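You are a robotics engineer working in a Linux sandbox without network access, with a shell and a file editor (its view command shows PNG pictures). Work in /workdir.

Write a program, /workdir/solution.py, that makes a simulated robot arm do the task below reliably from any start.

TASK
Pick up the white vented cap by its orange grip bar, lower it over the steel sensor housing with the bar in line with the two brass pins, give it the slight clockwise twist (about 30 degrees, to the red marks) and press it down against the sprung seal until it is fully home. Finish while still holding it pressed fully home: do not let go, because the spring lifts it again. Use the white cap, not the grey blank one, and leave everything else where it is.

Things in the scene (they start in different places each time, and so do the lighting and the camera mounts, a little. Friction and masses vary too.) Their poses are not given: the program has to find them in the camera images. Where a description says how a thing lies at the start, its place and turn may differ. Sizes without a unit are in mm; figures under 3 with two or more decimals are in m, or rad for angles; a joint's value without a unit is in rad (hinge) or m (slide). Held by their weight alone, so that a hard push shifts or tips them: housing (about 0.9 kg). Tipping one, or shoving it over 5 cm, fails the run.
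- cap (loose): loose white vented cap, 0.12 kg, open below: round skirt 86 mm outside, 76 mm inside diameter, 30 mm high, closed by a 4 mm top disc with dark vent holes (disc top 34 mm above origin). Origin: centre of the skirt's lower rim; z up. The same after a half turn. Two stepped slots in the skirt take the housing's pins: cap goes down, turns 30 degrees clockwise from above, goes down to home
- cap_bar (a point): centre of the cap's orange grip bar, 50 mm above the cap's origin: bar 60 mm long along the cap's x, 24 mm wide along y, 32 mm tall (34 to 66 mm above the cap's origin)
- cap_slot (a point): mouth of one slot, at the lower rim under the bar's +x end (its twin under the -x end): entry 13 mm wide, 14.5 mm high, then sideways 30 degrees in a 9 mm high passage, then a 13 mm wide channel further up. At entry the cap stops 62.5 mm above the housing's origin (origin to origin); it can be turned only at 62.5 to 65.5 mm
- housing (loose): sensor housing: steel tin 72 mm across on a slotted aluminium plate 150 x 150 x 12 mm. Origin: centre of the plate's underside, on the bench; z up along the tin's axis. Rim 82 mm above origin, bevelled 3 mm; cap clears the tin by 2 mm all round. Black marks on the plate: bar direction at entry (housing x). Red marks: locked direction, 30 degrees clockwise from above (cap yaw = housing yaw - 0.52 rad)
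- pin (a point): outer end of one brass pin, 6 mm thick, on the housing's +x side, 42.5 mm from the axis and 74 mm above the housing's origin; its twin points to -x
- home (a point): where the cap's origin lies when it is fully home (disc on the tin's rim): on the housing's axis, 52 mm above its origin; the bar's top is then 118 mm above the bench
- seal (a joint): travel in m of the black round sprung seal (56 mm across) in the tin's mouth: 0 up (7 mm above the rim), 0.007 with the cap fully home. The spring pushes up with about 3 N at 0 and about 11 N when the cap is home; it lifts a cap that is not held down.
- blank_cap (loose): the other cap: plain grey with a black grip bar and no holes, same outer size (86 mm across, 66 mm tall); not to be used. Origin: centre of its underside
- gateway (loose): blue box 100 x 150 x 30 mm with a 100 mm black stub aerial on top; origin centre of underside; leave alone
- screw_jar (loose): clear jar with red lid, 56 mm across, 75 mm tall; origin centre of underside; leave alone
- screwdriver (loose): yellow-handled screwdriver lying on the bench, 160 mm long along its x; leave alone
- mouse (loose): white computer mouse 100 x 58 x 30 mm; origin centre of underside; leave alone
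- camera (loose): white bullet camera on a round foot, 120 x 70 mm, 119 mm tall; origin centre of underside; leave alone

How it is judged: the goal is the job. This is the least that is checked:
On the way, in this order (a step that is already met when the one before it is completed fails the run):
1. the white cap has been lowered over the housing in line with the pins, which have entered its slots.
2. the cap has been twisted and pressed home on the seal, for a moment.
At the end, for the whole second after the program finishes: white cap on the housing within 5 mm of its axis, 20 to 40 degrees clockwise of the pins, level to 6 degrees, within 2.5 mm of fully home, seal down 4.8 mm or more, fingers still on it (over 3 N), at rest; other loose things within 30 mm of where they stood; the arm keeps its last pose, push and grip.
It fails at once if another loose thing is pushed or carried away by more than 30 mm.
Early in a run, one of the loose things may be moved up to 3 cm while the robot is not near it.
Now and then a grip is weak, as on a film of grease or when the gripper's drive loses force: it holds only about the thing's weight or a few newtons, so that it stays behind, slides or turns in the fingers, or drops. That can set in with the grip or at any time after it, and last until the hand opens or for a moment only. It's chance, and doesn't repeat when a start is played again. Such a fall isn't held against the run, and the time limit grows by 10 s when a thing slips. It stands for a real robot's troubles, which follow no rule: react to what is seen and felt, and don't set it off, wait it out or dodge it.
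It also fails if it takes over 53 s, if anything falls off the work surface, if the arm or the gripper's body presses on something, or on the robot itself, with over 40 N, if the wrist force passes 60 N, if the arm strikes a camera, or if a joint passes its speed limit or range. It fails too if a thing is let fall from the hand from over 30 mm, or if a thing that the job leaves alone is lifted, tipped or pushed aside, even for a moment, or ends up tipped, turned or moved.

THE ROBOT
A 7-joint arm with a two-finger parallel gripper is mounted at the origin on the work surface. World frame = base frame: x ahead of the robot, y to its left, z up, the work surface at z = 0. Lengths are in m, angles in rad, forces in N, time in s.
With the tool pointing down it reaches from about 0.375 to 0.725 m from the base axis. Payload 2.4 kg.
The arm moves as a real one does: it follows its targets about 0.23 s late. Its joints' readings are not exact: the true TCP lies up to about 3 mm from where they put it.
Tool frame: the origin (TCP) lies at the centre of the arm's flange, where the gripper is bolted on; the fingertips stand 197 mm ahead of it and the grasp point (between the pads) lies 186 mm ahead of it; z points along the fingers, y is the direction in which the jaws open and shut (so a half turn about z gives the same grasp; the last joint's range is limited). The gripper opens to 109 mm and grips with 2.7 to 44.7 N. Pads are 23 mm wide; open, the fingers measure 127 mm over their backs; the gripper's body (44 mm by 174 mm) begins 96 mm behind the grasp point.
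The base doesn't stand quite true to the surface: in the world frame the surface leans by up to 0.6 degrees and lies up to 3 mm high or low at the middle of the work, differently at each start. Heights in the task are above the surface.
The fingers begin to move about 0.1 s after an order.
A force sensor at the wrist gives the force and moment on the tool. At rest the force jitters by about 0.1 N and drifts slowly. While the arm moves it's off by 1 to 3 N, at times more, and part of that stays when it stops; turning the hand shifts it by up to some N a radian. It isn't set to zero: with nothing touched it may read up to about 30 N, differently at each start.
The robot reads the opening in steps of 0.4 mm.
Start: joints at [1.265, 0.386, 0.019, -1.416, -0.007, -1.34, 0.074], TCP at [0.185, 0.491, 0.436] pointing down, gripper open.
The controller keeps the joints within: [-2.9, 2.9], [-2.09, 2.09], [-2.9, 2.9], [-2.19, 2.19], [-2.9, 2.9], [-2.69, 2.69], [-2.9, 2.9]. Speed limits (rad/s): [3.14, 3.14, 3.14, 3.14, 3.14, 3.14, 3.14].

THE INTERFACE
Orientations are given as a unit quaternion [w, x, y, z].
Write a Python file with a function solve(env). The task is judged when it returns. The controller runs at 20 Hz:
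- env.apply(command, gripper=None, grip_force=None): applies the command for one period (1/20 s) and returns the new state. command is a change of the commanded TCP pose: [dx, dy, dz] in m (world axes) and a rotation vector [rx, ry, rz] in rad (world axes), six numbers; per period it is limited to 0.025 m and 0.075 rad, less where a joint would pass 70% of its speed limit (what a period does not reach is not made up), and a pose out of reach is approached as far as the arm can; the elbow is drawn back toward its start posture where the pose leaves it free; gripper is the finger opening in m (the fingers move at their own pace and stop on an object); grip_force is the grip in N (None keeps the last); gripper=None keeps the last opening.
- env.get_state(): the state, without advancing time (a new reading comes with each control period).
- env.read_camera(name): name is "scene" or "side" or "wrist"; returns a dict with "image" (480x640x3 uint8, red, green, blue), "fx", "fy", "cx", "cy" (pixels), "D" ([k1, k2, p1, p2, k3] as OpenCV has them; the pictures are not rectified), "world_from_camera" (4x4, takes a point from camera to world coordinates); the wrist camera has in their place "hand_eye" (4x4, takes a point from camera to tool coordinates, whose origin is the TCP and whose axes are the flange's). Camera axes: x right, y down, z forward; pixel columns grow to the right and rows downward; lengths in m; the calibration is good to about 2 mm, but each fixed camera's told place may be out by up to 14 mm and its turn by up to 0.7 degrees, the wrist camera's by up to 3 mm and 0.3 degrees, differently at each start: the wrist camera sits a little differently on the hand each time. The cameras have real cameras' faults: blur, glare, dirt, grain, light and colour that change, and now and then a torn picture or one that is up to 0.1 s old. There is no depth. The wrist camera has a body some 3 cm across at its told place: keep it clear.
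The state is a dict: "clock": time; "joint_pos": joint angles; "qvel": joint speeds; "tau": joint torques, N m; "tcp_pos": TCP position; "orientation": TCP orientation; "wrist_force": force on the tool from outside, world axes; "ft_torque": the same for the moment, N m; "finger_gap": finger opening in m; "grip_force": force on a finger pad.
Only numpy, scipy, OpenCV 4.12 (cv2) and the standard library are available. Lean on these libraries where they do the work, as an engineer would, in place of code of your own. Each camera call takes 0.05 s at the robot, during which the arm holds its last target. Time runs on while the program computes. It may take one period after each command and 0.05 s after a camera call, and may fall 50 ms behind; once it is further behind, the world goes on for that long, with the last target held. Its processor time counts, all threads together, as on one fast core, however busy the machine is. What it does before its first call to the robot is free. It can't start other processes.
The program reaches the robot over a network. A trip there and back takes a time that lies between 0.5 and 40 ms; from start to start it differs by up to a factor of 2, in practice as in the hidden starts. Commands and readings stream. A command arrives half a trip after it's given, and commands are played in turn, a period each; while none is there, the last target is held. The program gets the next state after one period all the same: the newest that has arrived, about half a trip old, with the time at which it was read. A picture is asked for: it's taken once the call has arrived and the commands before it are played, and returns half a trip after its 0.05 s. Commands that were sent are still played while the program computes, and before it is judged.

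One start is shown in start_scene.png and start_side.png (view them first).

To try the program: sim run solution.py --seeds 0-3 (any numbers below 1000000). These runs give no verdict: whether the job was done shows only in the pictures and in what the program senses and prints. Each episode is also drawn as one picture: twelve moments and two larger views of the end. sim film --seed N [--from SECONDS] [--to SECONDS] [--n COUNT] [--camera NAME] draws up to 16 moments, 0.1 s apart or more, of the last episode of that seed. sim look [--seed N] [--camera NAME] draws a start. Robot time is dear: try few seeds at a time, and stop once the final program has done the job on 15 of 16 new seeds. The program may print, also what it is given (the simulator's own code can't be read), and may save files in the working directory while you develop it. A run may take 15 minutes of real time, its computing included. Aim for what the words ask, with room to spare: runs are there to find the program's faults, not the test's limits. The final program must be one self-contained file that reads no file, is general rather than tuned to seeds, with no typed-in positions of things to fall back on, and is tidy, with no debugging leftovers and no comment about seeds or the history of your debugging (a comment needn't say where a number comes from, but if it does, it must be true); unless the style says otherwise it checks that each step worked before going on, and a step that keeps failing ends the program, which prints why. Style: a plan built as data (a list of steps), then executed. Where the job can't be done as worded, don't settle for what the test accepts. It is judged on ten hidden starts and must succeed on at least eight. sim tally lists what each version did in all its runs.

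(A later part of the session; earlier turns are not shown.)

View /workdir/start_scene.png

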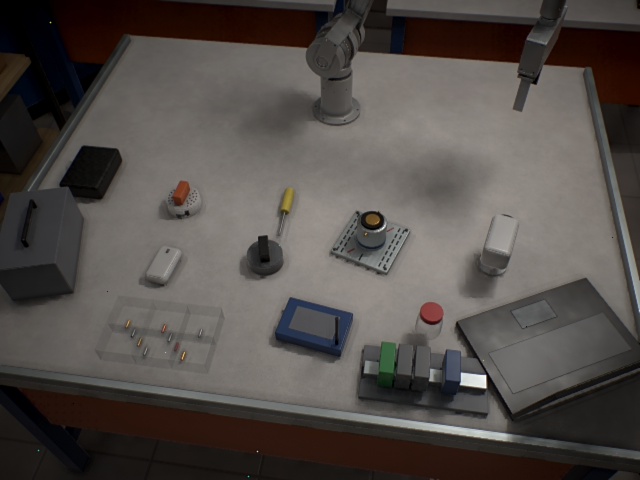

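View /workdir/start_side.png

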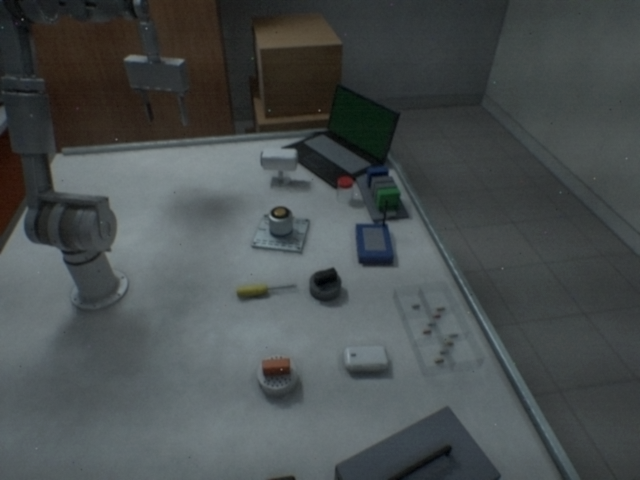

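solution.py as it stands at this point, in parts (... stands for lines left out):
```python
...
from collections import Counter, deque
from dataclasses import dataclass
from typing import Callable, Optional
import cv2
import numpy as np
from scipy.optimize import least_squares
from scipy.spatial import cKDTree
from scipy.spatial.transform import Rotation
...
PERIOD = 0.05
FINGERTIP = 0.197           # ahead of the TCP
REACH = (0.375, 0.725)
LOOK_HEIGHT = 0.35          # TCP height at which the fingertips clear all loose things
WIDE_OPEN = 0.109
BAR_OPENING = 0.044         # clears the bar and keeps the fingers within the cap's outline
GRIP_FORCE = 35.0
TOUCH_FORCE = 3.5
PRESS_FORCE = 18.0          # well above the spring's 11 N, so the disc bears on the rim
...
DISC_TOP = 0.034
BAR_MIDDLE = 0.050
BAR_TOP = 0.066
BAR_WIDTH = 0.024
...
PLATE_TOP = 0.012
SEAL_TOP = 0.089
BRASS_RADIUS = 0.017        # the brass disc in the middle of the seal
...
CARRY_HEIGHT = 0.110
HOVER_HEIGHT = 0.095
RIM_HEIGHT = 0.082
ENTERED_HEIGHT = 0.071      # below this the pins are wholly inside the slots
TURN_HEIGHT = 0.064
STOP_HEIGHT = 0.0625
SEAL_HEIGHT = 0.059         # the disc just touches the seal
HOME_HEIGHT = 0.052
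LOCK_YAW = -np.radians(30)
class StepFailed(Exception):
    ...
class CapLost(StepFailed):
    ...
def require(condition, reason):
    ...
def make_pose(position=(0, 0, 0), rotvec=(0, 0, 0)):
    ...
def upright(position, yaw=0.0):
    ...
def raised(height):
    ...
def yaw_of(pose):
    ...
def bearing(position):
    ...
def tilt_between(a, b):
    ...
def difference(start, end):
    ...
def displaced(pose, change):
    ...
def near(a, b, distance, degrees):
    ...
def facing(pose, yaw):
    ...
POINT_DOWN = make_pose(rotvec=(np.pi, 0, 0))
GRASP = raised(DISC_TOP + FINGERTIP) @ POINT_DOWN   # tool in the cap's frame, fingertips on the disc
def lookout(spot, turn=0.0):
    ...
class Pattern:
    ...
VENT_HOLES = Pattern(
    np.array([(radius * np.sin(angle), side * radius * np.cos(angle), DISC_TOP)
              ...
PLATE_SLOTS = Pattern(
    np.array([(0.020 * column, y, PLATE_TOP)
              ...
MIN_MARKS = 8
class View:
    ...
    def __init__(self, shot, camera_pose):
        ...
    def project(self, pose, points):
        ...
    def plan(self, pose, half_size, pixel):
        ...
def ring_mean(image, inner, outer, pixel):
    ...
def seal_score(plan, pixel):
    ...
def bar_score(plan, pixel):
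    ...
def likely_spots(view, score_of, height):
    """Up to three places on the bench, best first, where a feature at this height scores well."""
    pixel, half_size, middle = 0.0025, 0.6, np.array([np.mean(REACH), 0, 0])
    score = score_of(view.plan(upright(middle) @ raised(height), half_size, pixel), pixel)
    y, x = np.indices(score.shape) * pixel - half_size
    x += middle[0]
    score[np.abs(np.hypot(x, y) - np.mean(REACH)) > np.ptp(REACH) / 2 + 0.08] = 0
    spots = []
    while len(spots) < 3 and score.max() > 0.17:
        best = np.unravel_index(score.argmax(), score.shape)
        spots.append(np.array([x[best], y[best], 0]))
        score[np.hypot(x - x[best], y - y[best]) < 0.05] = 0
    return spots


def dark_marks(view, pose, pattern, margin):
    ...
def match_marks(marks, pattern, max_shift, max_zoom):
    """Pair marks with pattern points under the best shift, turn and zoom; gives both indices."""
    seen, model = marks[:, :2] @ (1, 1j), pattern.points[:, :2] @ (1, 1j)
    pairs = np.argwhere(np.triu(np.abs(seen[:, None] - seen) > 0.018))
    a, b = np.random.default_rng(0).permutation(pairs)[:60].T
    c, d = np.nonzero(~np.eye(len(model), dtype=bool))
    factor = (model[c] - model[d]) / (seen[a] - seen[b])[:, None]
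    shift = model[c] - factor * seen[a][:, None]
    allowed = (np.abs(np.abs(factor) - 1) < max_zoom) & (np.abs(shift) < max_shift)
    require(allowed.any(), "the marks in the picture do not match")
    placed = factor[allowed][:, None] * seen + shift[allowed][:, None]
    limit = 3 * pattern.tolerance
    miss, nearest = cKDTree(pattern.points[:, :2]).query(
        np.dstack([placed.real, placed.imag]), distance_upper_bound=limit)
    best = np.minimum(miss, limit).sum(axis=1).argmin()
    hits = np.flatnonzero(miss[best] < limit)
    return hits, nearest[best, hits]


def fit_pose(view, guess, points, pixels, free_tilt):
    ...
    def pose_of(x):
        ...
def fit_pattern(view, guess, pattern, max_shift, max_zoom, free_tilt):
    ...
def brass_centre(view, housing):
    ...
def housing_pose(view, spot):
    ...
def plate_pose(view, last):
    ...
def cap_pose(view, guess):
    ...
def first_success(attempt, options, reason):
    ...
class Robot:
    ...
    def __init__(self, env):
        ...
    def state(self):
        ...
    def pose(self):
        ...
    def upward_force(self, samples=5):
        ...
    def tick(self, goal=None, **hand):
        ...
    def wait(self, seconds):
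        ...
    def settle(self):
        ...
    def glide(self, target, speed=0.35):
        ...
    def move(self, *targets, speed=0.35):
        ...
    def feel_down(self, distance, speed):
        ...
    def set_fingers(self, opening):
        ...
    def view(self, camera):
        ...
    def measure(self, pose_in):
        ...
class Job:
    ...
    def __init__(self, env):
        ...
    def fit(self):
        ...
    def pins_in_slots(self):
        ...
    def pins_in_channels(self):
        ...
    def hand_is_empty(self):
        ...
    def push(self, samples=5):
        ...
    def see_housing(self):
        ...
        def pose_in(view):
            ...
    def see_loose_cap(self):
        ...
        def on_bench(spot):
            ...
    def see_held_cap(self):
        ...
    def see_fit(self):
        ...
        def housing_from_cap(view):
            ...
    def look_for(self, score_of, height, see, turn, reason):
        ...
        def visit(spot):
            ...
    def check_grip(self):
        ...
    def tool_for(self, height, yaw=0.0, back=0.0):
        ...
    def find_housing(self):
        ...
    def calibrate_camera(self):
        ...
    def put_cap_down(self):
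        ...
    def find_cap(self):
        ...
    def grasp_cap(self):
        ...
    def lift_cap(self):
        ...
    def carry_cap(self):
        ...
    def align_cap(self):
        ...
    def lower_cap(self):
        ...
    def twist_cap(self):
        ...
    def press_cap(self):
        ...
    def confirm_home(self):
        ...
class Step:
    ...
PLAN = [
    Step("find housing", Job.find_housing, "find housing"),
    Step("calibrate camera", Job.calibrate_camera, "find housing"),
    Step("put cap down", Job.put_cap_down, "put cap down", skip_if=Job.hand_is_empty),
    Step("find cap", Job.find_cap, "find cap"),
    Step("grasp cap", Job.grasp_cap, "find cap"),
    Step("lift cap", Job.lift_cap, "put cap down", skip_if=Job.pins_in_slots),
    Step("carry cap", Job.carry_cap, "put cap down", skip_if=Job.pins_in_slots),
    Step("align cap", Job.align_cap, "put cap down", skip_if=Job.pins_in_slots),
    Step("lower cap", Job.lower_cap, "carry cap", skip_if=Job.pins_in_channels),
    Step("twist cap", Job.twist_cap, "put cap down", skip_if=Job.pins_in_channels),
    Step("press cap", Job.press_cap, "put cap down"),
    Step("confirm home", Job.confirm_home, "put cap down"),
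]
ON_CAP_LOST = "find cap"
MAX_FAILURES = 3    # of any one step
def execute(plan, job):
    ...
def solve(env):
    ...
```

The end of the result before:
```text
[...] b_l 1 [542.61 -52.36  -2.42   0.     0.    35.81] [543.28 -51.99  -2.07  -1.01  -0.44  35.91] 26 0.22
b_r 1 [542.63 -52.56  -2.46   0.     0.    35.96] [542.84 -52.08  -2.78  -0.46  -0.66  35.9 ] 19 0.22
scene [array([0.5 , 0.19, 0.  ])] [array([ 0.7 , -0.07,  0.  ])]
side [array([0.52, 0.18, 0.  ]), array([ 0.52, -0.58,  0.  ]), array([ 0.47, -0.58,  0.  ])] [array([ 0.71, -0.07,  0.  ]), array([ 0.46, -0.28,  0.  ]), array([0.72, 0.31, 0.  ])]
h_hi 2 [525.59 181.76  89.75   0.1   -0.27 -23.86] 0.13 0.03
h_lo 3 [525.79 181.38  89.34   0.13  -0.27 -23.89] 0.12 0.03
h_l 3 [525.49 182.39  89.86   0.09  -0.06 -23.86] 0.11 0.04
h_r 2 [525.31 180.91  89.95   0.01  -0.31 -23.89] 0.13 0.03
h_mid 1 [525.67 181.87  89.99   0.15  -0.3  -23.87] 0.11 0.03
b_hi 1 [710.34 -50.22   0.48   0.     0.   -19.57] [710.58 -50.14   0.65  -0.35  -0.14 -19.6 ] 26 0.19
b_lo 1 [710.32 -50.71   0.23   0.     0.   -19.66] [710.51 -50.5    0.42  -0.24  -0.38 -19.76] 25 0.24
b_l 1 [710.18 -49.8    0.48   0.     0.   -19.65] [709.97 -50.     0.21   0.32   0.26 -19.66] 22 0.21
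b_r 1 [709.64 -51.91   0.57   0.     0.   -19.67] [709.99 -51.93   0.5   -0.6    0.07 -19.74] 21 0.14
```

```bash
cd /workdir; python3 - <<'E'
s=open('solution.py').read()
s=s.replace("permutation(pairs)[:60].T","permutation(pairs)[:30].T").replace("c, d = np.nonzero(~np.eye(len(model), dtype=bool))","c, d = np.triu_indices(len(model), 1)")
s=s.replace("c, d = np.triu_indices(len(model), 1)","c, d = np.nonzero(~np.eye(len(model), dtype=bool))")
s=s.replace("""(np.abs(shift) < max_shift)
""","""(np.abs(shift) < max_shift)
    allowed &= factor.real >= 0     # both patterns are the same after a half turn
""")
s=s.replace("pixel, half_size, middle = 0.0025,","pixel, half_size, middle = 0.003,")
open('solution.py','w').write(s)
E
cat > harness.py <<'E'

# ---- dev harness
import pickle as _pk
_solve=solve
def solve(env):
    np.set_printoptions(precision=1,suppress=True,linewidth=170)
    tr=[];pics=[];cur=['']
    class W:
        def get_state(s): return env.get_state()
        def read_camera(s,n):
            c=env.read_camera(n); pics.append(dict(c,state=env.get_state(),tag=cur[0],name=n)); return c
        def apply(s,c,**k):
            k=FAULT(job,cur[0],k)
            st=env.apply(c,**k); tr.append((cur[0],job.robot.goal[:3,3]+c[:3],st)); return st
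    cv2.setNumThreads(1)
    job=Job(W()); key=int(abs(job.robot.state['wrist_force'][0])*1e4); print('key',key)
    def show(p): return np.r_[p[:3,3]*1e3,np.degrees(p[:2,2]),np.degrees(yaw_of(p))]
    def wrap(st):
        def f(j):
            cur[0]=st.name
            try: st.action(j)
            finally:
                s=j.robot.state; n=st.name
                o=f"{s['clock']:5.1f} {n:12.12} F{s['wrist_force']} g{s['grip_force']:.0f}/{s['finger_gap']*1e3:.1f}"
                if j.housing is not None and n not in('find cap','grasp cap','lift cap','press cap'): o+=f" H{show(j.housing)}"
                if n.startswith('cali'): o+=f" e{j.robot.camera_shift*1e3}"
                if n in('find cap','grasp cap') and j.cap is not None: o+=f" C{show(j.cap)}"
                if j.in_hand is not None and j.robot.holding: o+=f" ih{show(GRASP@j.in_hand)}"
                if n[:4] in('alig','lowe','twis','conf'): o+=f" fit{show(j.fit)}"
                print(o)
        return Step(st.name,f,st.on_failure,st.skip_if)
    try: execute([wrap(s) for s in PLAN],job)
    finally:
        cur[0]='after'; job.robot.wait(1)
        if job.unloaded is not None: print('after',round(job.push(),1))
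        _pk.dump((pics,tr),open(f'data/r_{key}.pkl','wb'))
def FAULT(job,step,k): return k
E
cat > go.sh <<'E'
cat solution.py harness.py $2 > dev.py; sim run dev.py --seeds $1
E
sh go.sh 3
```

```text
seed 3: ran (31.41 s)
  peaks (forces smoothed over 0.04 s; joint_speed as a share of its limit): {'wrist_N': 20.91, 'joint_speed': 0.41}
  printed:
    key 32467
      2.9 find housing F[ 3.2 -0.3  0.1] g0/109.0 H[534.6 225.3  -1.5  -0.5  -0.3   4.7]
      5.2 calibrate ca F[ 3.5 -1.  -0. ] g0/109.0 H[534.6 225.7  -1.   -0.6  -0.6   4.6] e[ 0. -0.  0.]
      7.7 find cap     F[ 3.2 -0.8 -0. ] g0/109.0 C[543.  -51.7  -2.2  -0.6  -0.6  35.9]
     13.4 grasp cap    F[ 3.3 -0.4 -1.5] g35/23.7 C[542.5 -51.5  -1.8  -0.6  -0.6  36. ] ih[-0.6  0.1 -1.   0.  -0.   0.1]
     14.5 lift cap     F[ 3.4 -0.3 -1.6] g35/23.7 ih[-0.6 -0.1 -1.   0.  -0.   0.1]
     17.6 carry cap    F[ 3.3 -0.5 -1.5] g35/23.7 H[534.7 225.5  -1.3  -0.5  -0.5   4.6] ih[-0.5 -0.5 -0.9 -0.   0.  -0. ]
     19.7 align cap    F[ 3.6 -0.6 -1.4] g35/23.7 H[534.7 225.5  -1.1  -0.5  -0.5   4.7] ih[-0.6 -0.1 -1.1  0.   0.   0.1] fit[ 0.2 -0.1 94.3  0.   0.  -0.2]
     24.7 lower cap    F[ 3.6 -0.3  5.6] g35/23.7 H[534.7 225.3  -1.2  -0.5  -0.5   4.7] ih[-0.6 -0.1 -1.   0.   0.   0. ] fit[ 0.2  0.1 62.  -0.   0.   0. ]
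     25.8 twist cap    F[ 3.5 -0.8 -1.3] g35/23.7 H[535.3 225.   -0.7  -0.5  -0.5   3.9] ih[-0.6 -0.2 -1.2  0.   0.   0. ] fit[ -1.2  -0.1  61.4   0.1  -0.  -29.1]
     28.6 press cap    F[-1.1 -2.7 20.2] g35/23.7 ih[-0.6 -0.2 -1.2  0.   0.   0. ]
     29.1 confirm home F[-1.3 -2.7 20.5] g35/23.7 H[534.8 225.2  -1.3  -0.5  -0.5   4.6] ih[-0.6 -0.1 -1.1  0.  -0.   0.1] fit[  0.3   0.1  51.7  -0.1   0.  -29.8]
    The cap is home, turned 30 degrees clockwise and held down with 22 N.
    after 21.8
seed 3 drawn, picture: /workdir/pics/film_5_3.png
1 run
```

View /workdir/pics/film_5_3.png

```bash
cd /workdir; cat > tr.py <<'E'
import pickle,sys,numpy as np
np.set_printoptions(precision=2,suppress=True,linewidth=170)
p,t=pickle.load(open(f'data/r_{sys.argv[1]}.pkl','rb'))
a,b=map(float,sys.argv[2:4]);k=int(sys.argv[4]) if len(sys.argv)>4 else 1
for n,g,s in t[::k]:
    if a<=s['clock']<=b: print(f"{s['clock']:.2f}",n[:5],g*1e3,s['tcp_pos']*1e3,s['wrist_force'],s['ft_torque'][2].round(2),round(s['grip_force'],1),round(s['finger_gap']*1e3,1))
E
python3 tr.py 32467 10.3 13.4 2; python3 tr.py 32467 23 29.2 1
```

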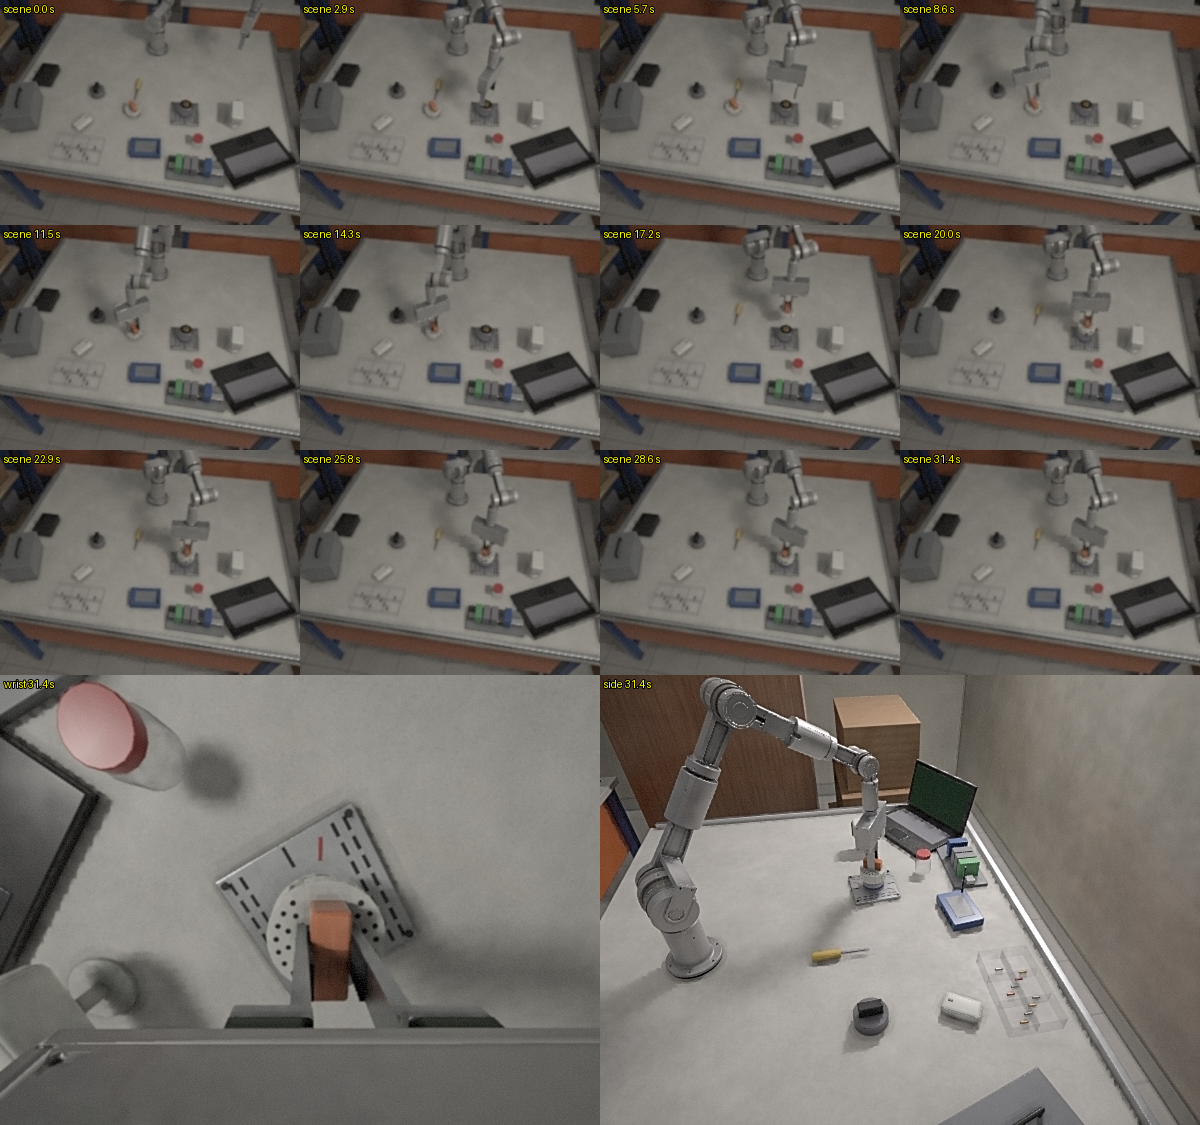

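```text
10.37 grasp [540.45 -54.13 236.23] [540.76 -54.03 253.08] [ 2.39  0.17 -0.38] -0.02 0.0 43.8
10.47 grasp [540.46 -54.11 235.62] [540.78 -53.87 245.05] [ 2.95 -0.4  -0.38] -0.02 0.0 43.8
10.57 grasp [540.46 -54.11 235.62] [540.8  -53.79 240.15] [ 3.35 -0.07 -0.13] -0.01 0.0 43.8
10.67 grasp [540.46 -54.11 235.62] [540.84 -53.77 237.84] [ 3.4  -0.6  -0.13] -0.02 0.0 43.8
10.77 grasp [540.46 -54.11 235.62] [540.85 -53.76 236.82] [ 3.46 -0.49 -0.03] -0.01 0.0 43.8
10.87 grasp [540.46 -54.11 235.62] [540.85 -53.75 236.38] [ 3.38 -0.5  -0.06] -0.01 0.0 43.8
10.97 grasp [540.46 -54.11 235.62] [540.8  -53.75 236.13] [ 3.41 -0.35  0.23] -0.02 0.0 43.8
11.07 grasp [540.81 -53.74 235.33] [540.74 -53.74 235.97] [ 3.42 -0.36  0.11] -0.01 0.0 43.8
11.17 grasp [540.82 -53.73 234.53] [540.74 -53.74 235.65] [ 3.45 -0.35  0.17] -0.02 0.0 43.8
11.27 grasp [540.83 -53.72 233.73] [540.82 -53.73 235.14] [ 3.18 -0.45  0.02] -0.01 0.0 43.8
11.37 grasp [540.84 -53.71 232.93] [540.92 -53.72 234.51] [ 3.45 -0.16  0.41] -0.01 0.0 43.8
11.47 grasp [540.84 -53.71 232.13] [540.87 -53.72 233.71] [ 3.06 -0.23 -0.02] -0.02 0.0 43.8
11.57 grasp [540.85 -53.7  231.34] [540.86 -53.71 232.91] [ 3.02 -0.16  0.17] -0.01 0.0 43.8
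11.67 grasp [540.86 -53.69 230.54] [540.85 -53.69 232.11] [ 3.42 -0.36 -0.01] -0.02 0.0 43.8
11.77 grasp [540.87 -53.68 229.74] [540.86 -53.69 231.31] [ 3.24 -0.62  0.08] -0.01 0.0 43.8
11.87 grasp [540.88 -53.67 228.94] [540.86 -53.68 230.51] [ 3.61 -0.44 -0.15] -0.01 0.0 43.8
11.97 grasp [540.89 -53.67 228.14] [540.87 -53.68 229.71] [3.22 0.03 2.11] -0.02 1.4 43.8
12.07 grasp [540.87 -53.68 229.68] [540.87 -53.62 229.67] [2.96 0.2  6.38] -0.01 3.1 43.8
12.17 grasp [540.87 -53.68 229.68] [540.84 -53.62 229.65] [3.18 0.07 6.61] -0.02 3.3 43.8
12.27 grasp [540.87 -53.68 229.68] [540.8  -53.62 229.66] [2.84 0.22 6.05] -0.01 2.9 43.8
12.37 grasp [540.87 -53.68 229.68] [540.76 -53.62 229.67] [3.14 0.02 5.39] -0.02 2.6 43.8
12.47 grasp [540.75 -53.63 230.67] [540.73 -53.62 229.67] [ 3.14 -0.16  4.68] -0.01 2.3 43.8
12.57 grasp [540.75 -53.63 230.67] [540.69 -53.62 229.67] [ 3.38 -0.05  3.96] -0.01 1.8 43.8
12.67 grasp [540.75 -53.63 230.67] [540.66 -53.62 229.69] [ 4.38 -0.18  2.65] 0.0 1.2 43.8
12.77 grasp [540.53 -53.65 229.69] [540.44 -53.67 229.71] [ 4.14 -0.44  2.33] -0.01 1.0 43.8
12.87 grasp [540.53 -53.65 229.69] [540.26 -53.81 229.73] [ 3.69 -0.84  0.98] -0.01 0.4 41.5
12.97 grasp [540.53 -53.65 229.69] [539.79 -54.11 229.75] [3.84 0.55 0.42] -0.02 1.1 29.1
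13.07 grasp [540.53 -53.65 229.69] [540.   -53.67 229.83] [ 3.3  -0.38 -1.43] -0.01 34.9 23.7
13.17 grasp [540.53 -53.65 229.69] [540.26 -53.25 229.86] [ 3.25 -0.24 -1.38] -0.02 34.9 23.7
13.40 grasp [540.53 -53.65 229.69] [540.67 -53.47 230.21] [ 3.33 -0.39 -1.45] -0.01 34.9 23.7
23.02 lower [532.59 222.85 296.58] [532.56 222.83 298.13] [ 3.99 -0.73 -1.51] 0.0 34.9 23.7
23.07 lower [532.59 222.85 296.18] [532.56 222.83 297.73] [ 3.76 -0.37 -1.43] -0.0 34.9 23.7
23.12 lower [532.59 222.85 295.78] [532.56 222.83 297.33] [ 3.76 -0.44 -1.64] 0.0 34.9 23.7
23.17 lower [532.6  222.86 295.38] [532.56 222.84 296.93] [ 3.63 -0.54 -1.41] 0.0 34.9 23.7
23.22 lower [532.6  222.86 294.98] [532.57 222.85 296.53] [ 3.79 -0.55 -1.28] 0.0 34.9 23.7
23.27 lower [532.6  222.86 294.58] [532.57 222.85 296.13] [ 3.66 -0.48 -1.36] -0.0 34.9 23.7
23.32 lower [532.61 222.87 294.18] [532.57 222.85 295.73] [ 4.03 -0.63 -1.17] -0.0 34.9 23.7
23.37 lower [532.61 222.87 293.78] [532.58 222.85 295.33] [ 3.86 -0.81 -1.13] -0.0 34.9 23.7
23.42 lower [532.62 222.87 293.38] [532.58 222.85 294.93] [ 3.73 -0.79 -1.48] 0.0 34.9 23.7
23.47 lower [532.62 222.88 292.99] [532.58 222.87 294.52] [ 3.51 -0.45 -1.63] 0.01 34.9 23.7
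23.52 lower [532.62 222.88 292.59] [532.59 222.86 294.13] [ 3.66 -0.68 -1.49] -0.0 34.9 23.7
23.57 lower [532.63 222.89 292.19] [532.59 222.87 293.72] [ 3.72 -0.41 -1.49] -0.01 34.9 23.7
23.62 lower [532.63 222.89 291.79] [532.6  222.87 293.33] [ 3.68 -0.53 -1.41] 0.0 34.9 23.7
23.67 lower [532.64 222.89 291.39] [532.61 222.87 293.  ] [ 3.54 -0.53  0.19] -0.0 34.9 23.7
23.72 lower [532.64 222.9  291.09] [532.61 222.89 292.95] [ 3.44 -0.28  1.37] 0.0 34.9 23.7
23.77 lower [532.64 222.9  291.09] [532.62 222.89 292.88] [ 3.28 -0.41  2.84] -0.0 34.9 23.7
23.82 lower [532.62 222.88 292.88] [532.59 222.94 292.82] [ 3.07 -0.29  4.72] -0.01 34.9 23.7
23.87 lower [532.62 222.88 292.88] [532.57 222.97 292.78] [ 2.83 -0.62  5.71] -0.01 34.9 23.7
23.92 lower [532.62 222.88 292.88] [532.58 222.96 292.78] [ 2.64 -0.53  5.8 ] -0.0 34.9 23.7
23.97 lower [532.62 222.88 292.88] [532.58 222.94 292.77] [ 2.74 -0.63  5.77] -0.01 34.9 23.7
24.02 lower [532.62 222.88 292.88] [532.58 222.96 292.77] [ 2.76 -0.66  5.81] -0.0 34.9 23.7
24.07 lower [532.62 222.88 292.88] [532.58 222.95 292.77] [ 2.7  -0.41  5.7 ] -0.0 34.9 23.7
24.12 lower [532.62 222.88 292.88] [532.58 222.95 292.77] [ 2.89 -0.54  5.66] -0.01 34.9 23.7
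24.17 lower [532.6  222.92 293.58] [532.58 222.96 292.77] [ 3.09 -0.73  5.69] -0.01 34.9 23.7
24.22 lower [532.58 222.95 294.27] [532.58 222.96 292.77] [ 2.95 -0.56  5.6 ] -0.01 34.9 23.7
24.27 lower [532.58 222.95 294.27] [532.58 222.97 292.78] [ 3.35 -0.16  5.54] -0.0 34.9 23.7
24.32 lower [532.58 222.95 294.27] [532.57 222.99 292.78] [ 3.58 -0.36  5.67] -0.01 34.9 23.7
24.37 lower [532.58 222.95 294.27] [532.57 223.01 292.78] [ 3.39 -0.18  5.63] -0.01 34.9 23.7
24.42 lower [532.58 222.95 294.27] [532.56 223.02 292.77] [ 3.48 -0.27  5.43] -0.01 34.9 23.7
24.47 lower [532.58 222.95 294.27] [532.56 223.03 292.78] [ 3.48 -0.4   5.9 ] -0.01 34.9 23.7
24.58 lower [532.56 223.03 292.78] [532.56 223.06 292.78] [ 3.46 -0.26  5.49] -0.01 34.9 23.7
24.70 lower [532.56 223.03 292.78] [532.55 223.08 292.78] [ 3.65 -0.3   5.62] -0.01 34.9 23.7
24.75 twist [532.56 223.02 292.78] [532.55 223.08 292.77] [ 3.45 -0.29  5.62] -0.01 34.9 23.7
24.80 twist [532.56 223.   292.78] [532.56 223.07 292.78] [ 3.46 -0.36  5.55] 0.0 34.9 23.7
24.85 twist [532.57 222.96 292.78] [532.55 223.09 292.78] [ 3.46 -0.29  5.71] 0.0 34.9 23.7
24.90 twist [532.57 222.91 292.78] [532.55 222.99 292.8 ] [ 3.72 -0.35  5.24] 0.05 34.9 23.7
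24.95 twist [532.57 222.86 292.78] [532.51 222.58 292.86] [ 3.44 -0.54  3.33] 0.04 34.9 23.7
25.00 twist [532.57 222.8  292.78] [532.52 221.96 292.95] [ 3.54 -0.01  1.78] 0.03 34.9 23.7
25.05 twist [532.57 222.74 292.78] [532.48 221.63 292.95] [4.05 0.22 1.7 ] 0.03 34.9 23.7
25.10 twist [532.57 222.68 292.78] [532.45 221.62 292.94] [3.59 0.07 1.45] 0.03 34.9 23.7
25.15 twist [532.57 222.62 292.78] [532.47 221.64 292.93] [ 4.04 -0.68  1.16] 0.02 34.9 23.7
25.20 twist [532.57 222.58 292.78] [532.5  221.62 292.95] [ 3.2  -0.1   1.78] 0.04 34.9 23.7
25.25 twist [532.57 222.54 292.78] [532.5  221.65 292.95] [ 4.26 -0.34  1.03] 0.04 34.9 23.7
25.30 twist [532.57 222.52 292.78] [532.45 221.77 292.95] [ 3.74 -0.89  1.94] 0.04 34.9 23.7
25.35 twist [532.57 222.51 292.78] [532.32 221.97 292.88] [ 3.75 -1.01  0.29] 0.0 34.9 23.7
25.40 twist [532.57 222.51 292.78] [532.07 222.02 292.63] [ 3.68 -0.28 -0.22] 0.0 34.9 23.7
25.45 twist [532.57 222.51 292.78] [531.86 222.12 292.25] [ 3.28 -0.57 -0.91] 0.01 34.9 23.7
25.50 twist [532.57 222.51 292.78] [531.74 222.24 292.09] [ 3.11 -1.1  -1.59] 0.0 34.9 23.7
25.55 twist [532.57 222.51 292.78] [531.7  222.34 292.05] [ 3.56 -0.53 -1.19] 0.01 34.9 23.7
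25.60 twist [532.57 222.51 292.78] [531.74 222.43 292.2 ] [ 3.28 -0.87 -1.45] 0.01 34.9 23.7
25.72 twist [531.74 222.43 292.2 ] [532.11 222.41 292.71] [ 3.41 -1.22 -1.14] 0.01 34.9 23.7
25.82 twist [531.74 222.43 292.2 ] [532.35 222.2  292.92] [ 3.49 -0.76 -1.33] 0.02 34.9 23.7
25.88 press [531.74 222.44 291.75] [532.48 222.07 292.97] [ 3.22 -0.89 -1.23] 0.01 34.9 23.7
25.93 press [531.74 222.44 291.3 ] [532.6  221.98 292.93] [ 3.47 -0.91 -1.29] 0.02 34.9 23.7
25.98 press [531.75 222.45 290.86] [532.7  221.98 292.86] [ 3.53 -1.26 -1.68] 0.01 34.9 23.7
26.02 press [531.75 222.45 290.4 ] [532.72 222.24 292.77] [ 3.48 -0.69 -1.77] 0.02 34.9 23.7
26.07 press [531.75 222.45 289.94] [532.77 222.48 292.69] [ 2.96 -0.84 -1.65] 0.01 34.9 23.7
26.12 press [531.76 222.46 289.48] [532.97 222.67 292.58] [ 3.26 -0.44 -1.49] 0.01 34.9 23.7
26.18 press [531.76 222.46 289.03] [533.21 222.84 292.49] [ 3.75 -0.55 -1.36] 0.01 34.9 23.7
26.23 press [531.76 222.47 288.57] [533.39 222.94 292.31] [ 3.62 -0.79 -1.44] 0.01 34.9 23.7
26.27 press [531.77 222.47 288.12] [533.3  222.89 291.86] [ 3.36 -0.57 -1.38] 0.01 34.9 23.7
26.32 press [531.77 222.47 287.67] [533.16 222.81 291.36] [ 3.53 -0.81 -1.55] 0.01 34.9 23.7
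26.38 press [531.77 222.48 287.22] [533.05 222.74 290.88] [ 3.58 -1.1  -1.4 ] 0.01 34.9 23.7
26.43 press [531.78 222.48 286.77] [532.96 222.68 290.43] [ 3.47 -1.11 -1.39] 0.01 34.9 23.7
26.48 press [531.78 222.49 286.31] [532.88 222.63 289.99] [ 3.34 -0.74 -1.3 ] 0.01 34.9 23.7
26.52 press [531.78 222.49 285.86] [532.85 222.6  289.72] [ 2.97 -0.75  0.67] 0.01 34.9 23.7
26.57 press [531.78 222.49 285.44] [532.86 222.6  289.52] [ 2.98 -0.9   1.62] 0.01 34.9 23.7
26.62 press [531.79 222.5  285.05] [532.84 222.59 289.21] [ 2.99 -0.82  1.69] 0.01 34.9 23.7
26.68 press [531.79 222.5  284.68] [532.81 222.57 288.86] [ 3.08 -0.68  2.17] 0.01 34.9 23.7
26.73 press [531.79 222.5  284.31] [532.79 222.55 288.52] [ 3.04 -1.06  2.57] 0.01 34.9 23.7
26.77 press [531.8  222.51 283.95] [532.76 222.54 288.19] [ 3.17 -0.92  2.89] 0.01 34.9 23.7
26.82 press [531.8  222.51 283.6 ] [532.73 222.53 287.88] [ 3.07 -0.99  3.48] 0.01 34.9 23.7
26.88 press [531.8  222.51 283.27] [532.71 222.52 287.58] [ 3.   -0.78  3.81] 0.01 34.9 23.7
26.93 press [531.8  222.51 282.94] [532.69 222.52 287.28] [ 3.   -0.72  4.08] 0.01 34.9 23.7
26.98 press [531.8  222.52 282.62] [532.67 222.5  286.99] [ 2.98 -0.97  4.61] 0.01 34.9 23.7
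27.02 press [531.81 222.52 282.31] [532.65 222.49 286.72] [ 3.   -0.96  4.61] 0.01 34.9 23.7
27.07 press [531.81 222.52 282.01] [532.64 222.48 286.45] [ 2.8  -1.02  5.12] 0.01 34.9 23.7
27.12 press [531.81 222.53 281.72] [532.62 222.47 286.19] [ 2.86 -0.83  5.5 ] 0.01 34.9 23.7
27.18 press [531.81 222.53 281.43] [532.61 222.47 285.95] [ 3.12 -1.09  5.54] 0.01 34.9 23.7
27.23 press [531.81 222.53 281.16] [532.6  222.47 285.74] [ 3.06 -0.83  5.99] 0.02 34.9 23.7
27.27 press [531.82 222.53 280.88] [532.59 222.47 285.53] [ 2.6  -0.82  6.22] 0.01 34.9 23.7
27.32 press [531.82 222.53 280.62] [532.59 222.48 285.33] [ 2.75 -0.89  6.18] 0.01 34.9 23.7
27.38 press [531.82 222.54 280.36] [532.59 222.47 285.13] [ 2.75 -1.07  6.75] 0.01 34.9 23.7
27.43 press [531.82 222.54 280.1 ] [532.58 222.48 284.93] [ 2.71 -1.07  6.76] 0.01 34.9 23.7
27.48 press [531.82 222.54 279.86] [532.57 222.48 284.72] [ 2.44 -0.88  7.  ] 0.01 34.9 23.7
27.52 press [531.83 222.54 279.61] [532.56 222.48 284.54] [ 2.35 -1.1   6.84] 0.01 34.9 23.7
27.57 press [531.83 222.55 279.37] [532.55 222.47 284.34] [ 2.4  -1.18  7.14] 0.01 34.9 23.7
27.62 press [531.83 222.55 279.13] [532.55 222.47 284.16] [ 2.58 -1.02  7.41] 0.01 34.9 23.7
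27.68 press [531.83 222.55 278.89] [532.54 222.47 283.98] [ 2.13 -1.24  7.92] 0.01 34.9 23.7
27.73 press [531.83 222.55 278.67] [532.53 222.48 283.81] [ 2.43 -1.44  8.23] 0.01 34.9 23.7
27.77 press [531.83 222.55 278.45] [532.53 222.47 283.63] [ 2.11 -1.46  8.39] 0.01 34.9 23.7
27.82 press [531.84 222.56 278.24] [532.52 222.47 283.46] [ 2.11 -1.38  8.36] 0.0 34.9 23.7
27.88 press [531.84 222.56 278.04] [532.51 222.47 283.29] [ 2.14 -1.55  8.5 ] 0.01 34.9 23.7
27.93 press [531.84 222.56 277.83] [532.51 222.47 283.13] [ 2.23 -1.6   8.72] 0.01 34.9 23.7
27.98 press [531.84 222.56 277.63] [532.5  222.47 282.97] [ 2.04 -1.71  9.  ] 0.01 34.9 23.7
28.02 press [531.84 222.56 277.43] [532.49 222.48 282.82] [ 1.67 -1.56  9.21] 0.01 34.9 23.7
28.07 press [531.84 222.56 277.25] [532.49 222.47 282.66] [ 1.9  -1.59  9.61] 0.01 34.9 23.7
28.12 press [531.84 222.57 277.06] [532.49 222.49 282.62] [ 1.18 -1.9  11.67] 0.02 34.9 23.7
28.18 press [531.85 222.57 276.91] [532.49 222.51 282.61] [ 0.84 -1.79 13.19] 0.01 34.9 23.7
28.23 press [531.85 222.57 276.81] [532.5  222.54 282.6 ] [ 0.44 -2.25 14.49] 0.01 34.9 23.7
28.27 press [531.85 222.57 276.74] [532.51 222.55 282.57] [-0.19 -2.35 16.18] 0.01 34.9 23.7
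28.32 press [531.85 222.57 276.7 ] [532.51 222.58 282.55] [-0.49 -2.5  17.53] 0.01 34.9 23.7
28.38 press [531.85 222.57 276.7 ] [532.53 222.6  282.55] [-0.84 -2.58 18.79] 0.01 34.9 23.7
28.43 press [531.85 222.57 276.7 ] [532.53 222.64 282.5 ] [-0.83 -2.6  20.69] 0.01 34.9 23.7
28.48 press [531.85 222.57 276.7 ] [532.53 222.64 282.5 ] [-1.02 -2.66 20.  ] 0.02 34.9 23.7
28.52 press [531.85 222.57 276.7 ] [532.53 222.66 282.5 ] [-1.18 -2.83 20.15] 0.02 34.9 23.7
28.57 press [531.85 222.57 276.7 ] [532.53 222.65 282.5 ] [-1.06 -2.7  20.24] 0.01 34.9 23.7
28.62 confi [531.85 222.57 276.7 ] [532.52 222.64 282.49] [-1.1  -2.82 20.33] 0.01 34.9 23.7
28.68 confi [531.85 222.57 276.7 ] [532.52 222.65 282.49] [-1.18 -2.78 20.34] 0.02 34.9 23.7
28.73 confi [531.85 222.57 276.7 ] [532.52 222.65 282.49] [-1.33 -2.72 20.46] 0.02 34.9 23.7
28.77 confi [531.85 222.57 276.7 ] [532.52 222.65 282.5 ] [-1.17 -2.84 20.39] 0.02 34.9 23.7
28.82 confi [531.85 222.57 276.7 ] [532.51 222.64 282.49] [-1.27 -2.53 20.37] 0.01 34.9 23.7
28.88 confi [531.85 222.57 276.7 ] [532.51 222.65 282.49] [-1.3  -2.8  20.46] 0.01 34.9 23.7
28.98 confi [531.85 222.57 276.7 ] [532.51 222.66 282.49] [-1.31 -2.74 20.42] 0.01 34.9 23.7
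29.10 confi [531.85 222.57 276.7 ] [532.51 222.65 282.5 ] [-1.26 -2.68 20.46] 0.02 34.9 23.7
29.15 after [531.85 222.57 276.7 ] [532.51 222.65 282.49] [-1.28 -2.77 20.37] 0.02 34.9 23.7
29.20 after [531.85 222.57 276.7 ] [532.51 222.65 282.49] [-1.35 -2.74 20.4 ] 0.01 34.9 23.7
```

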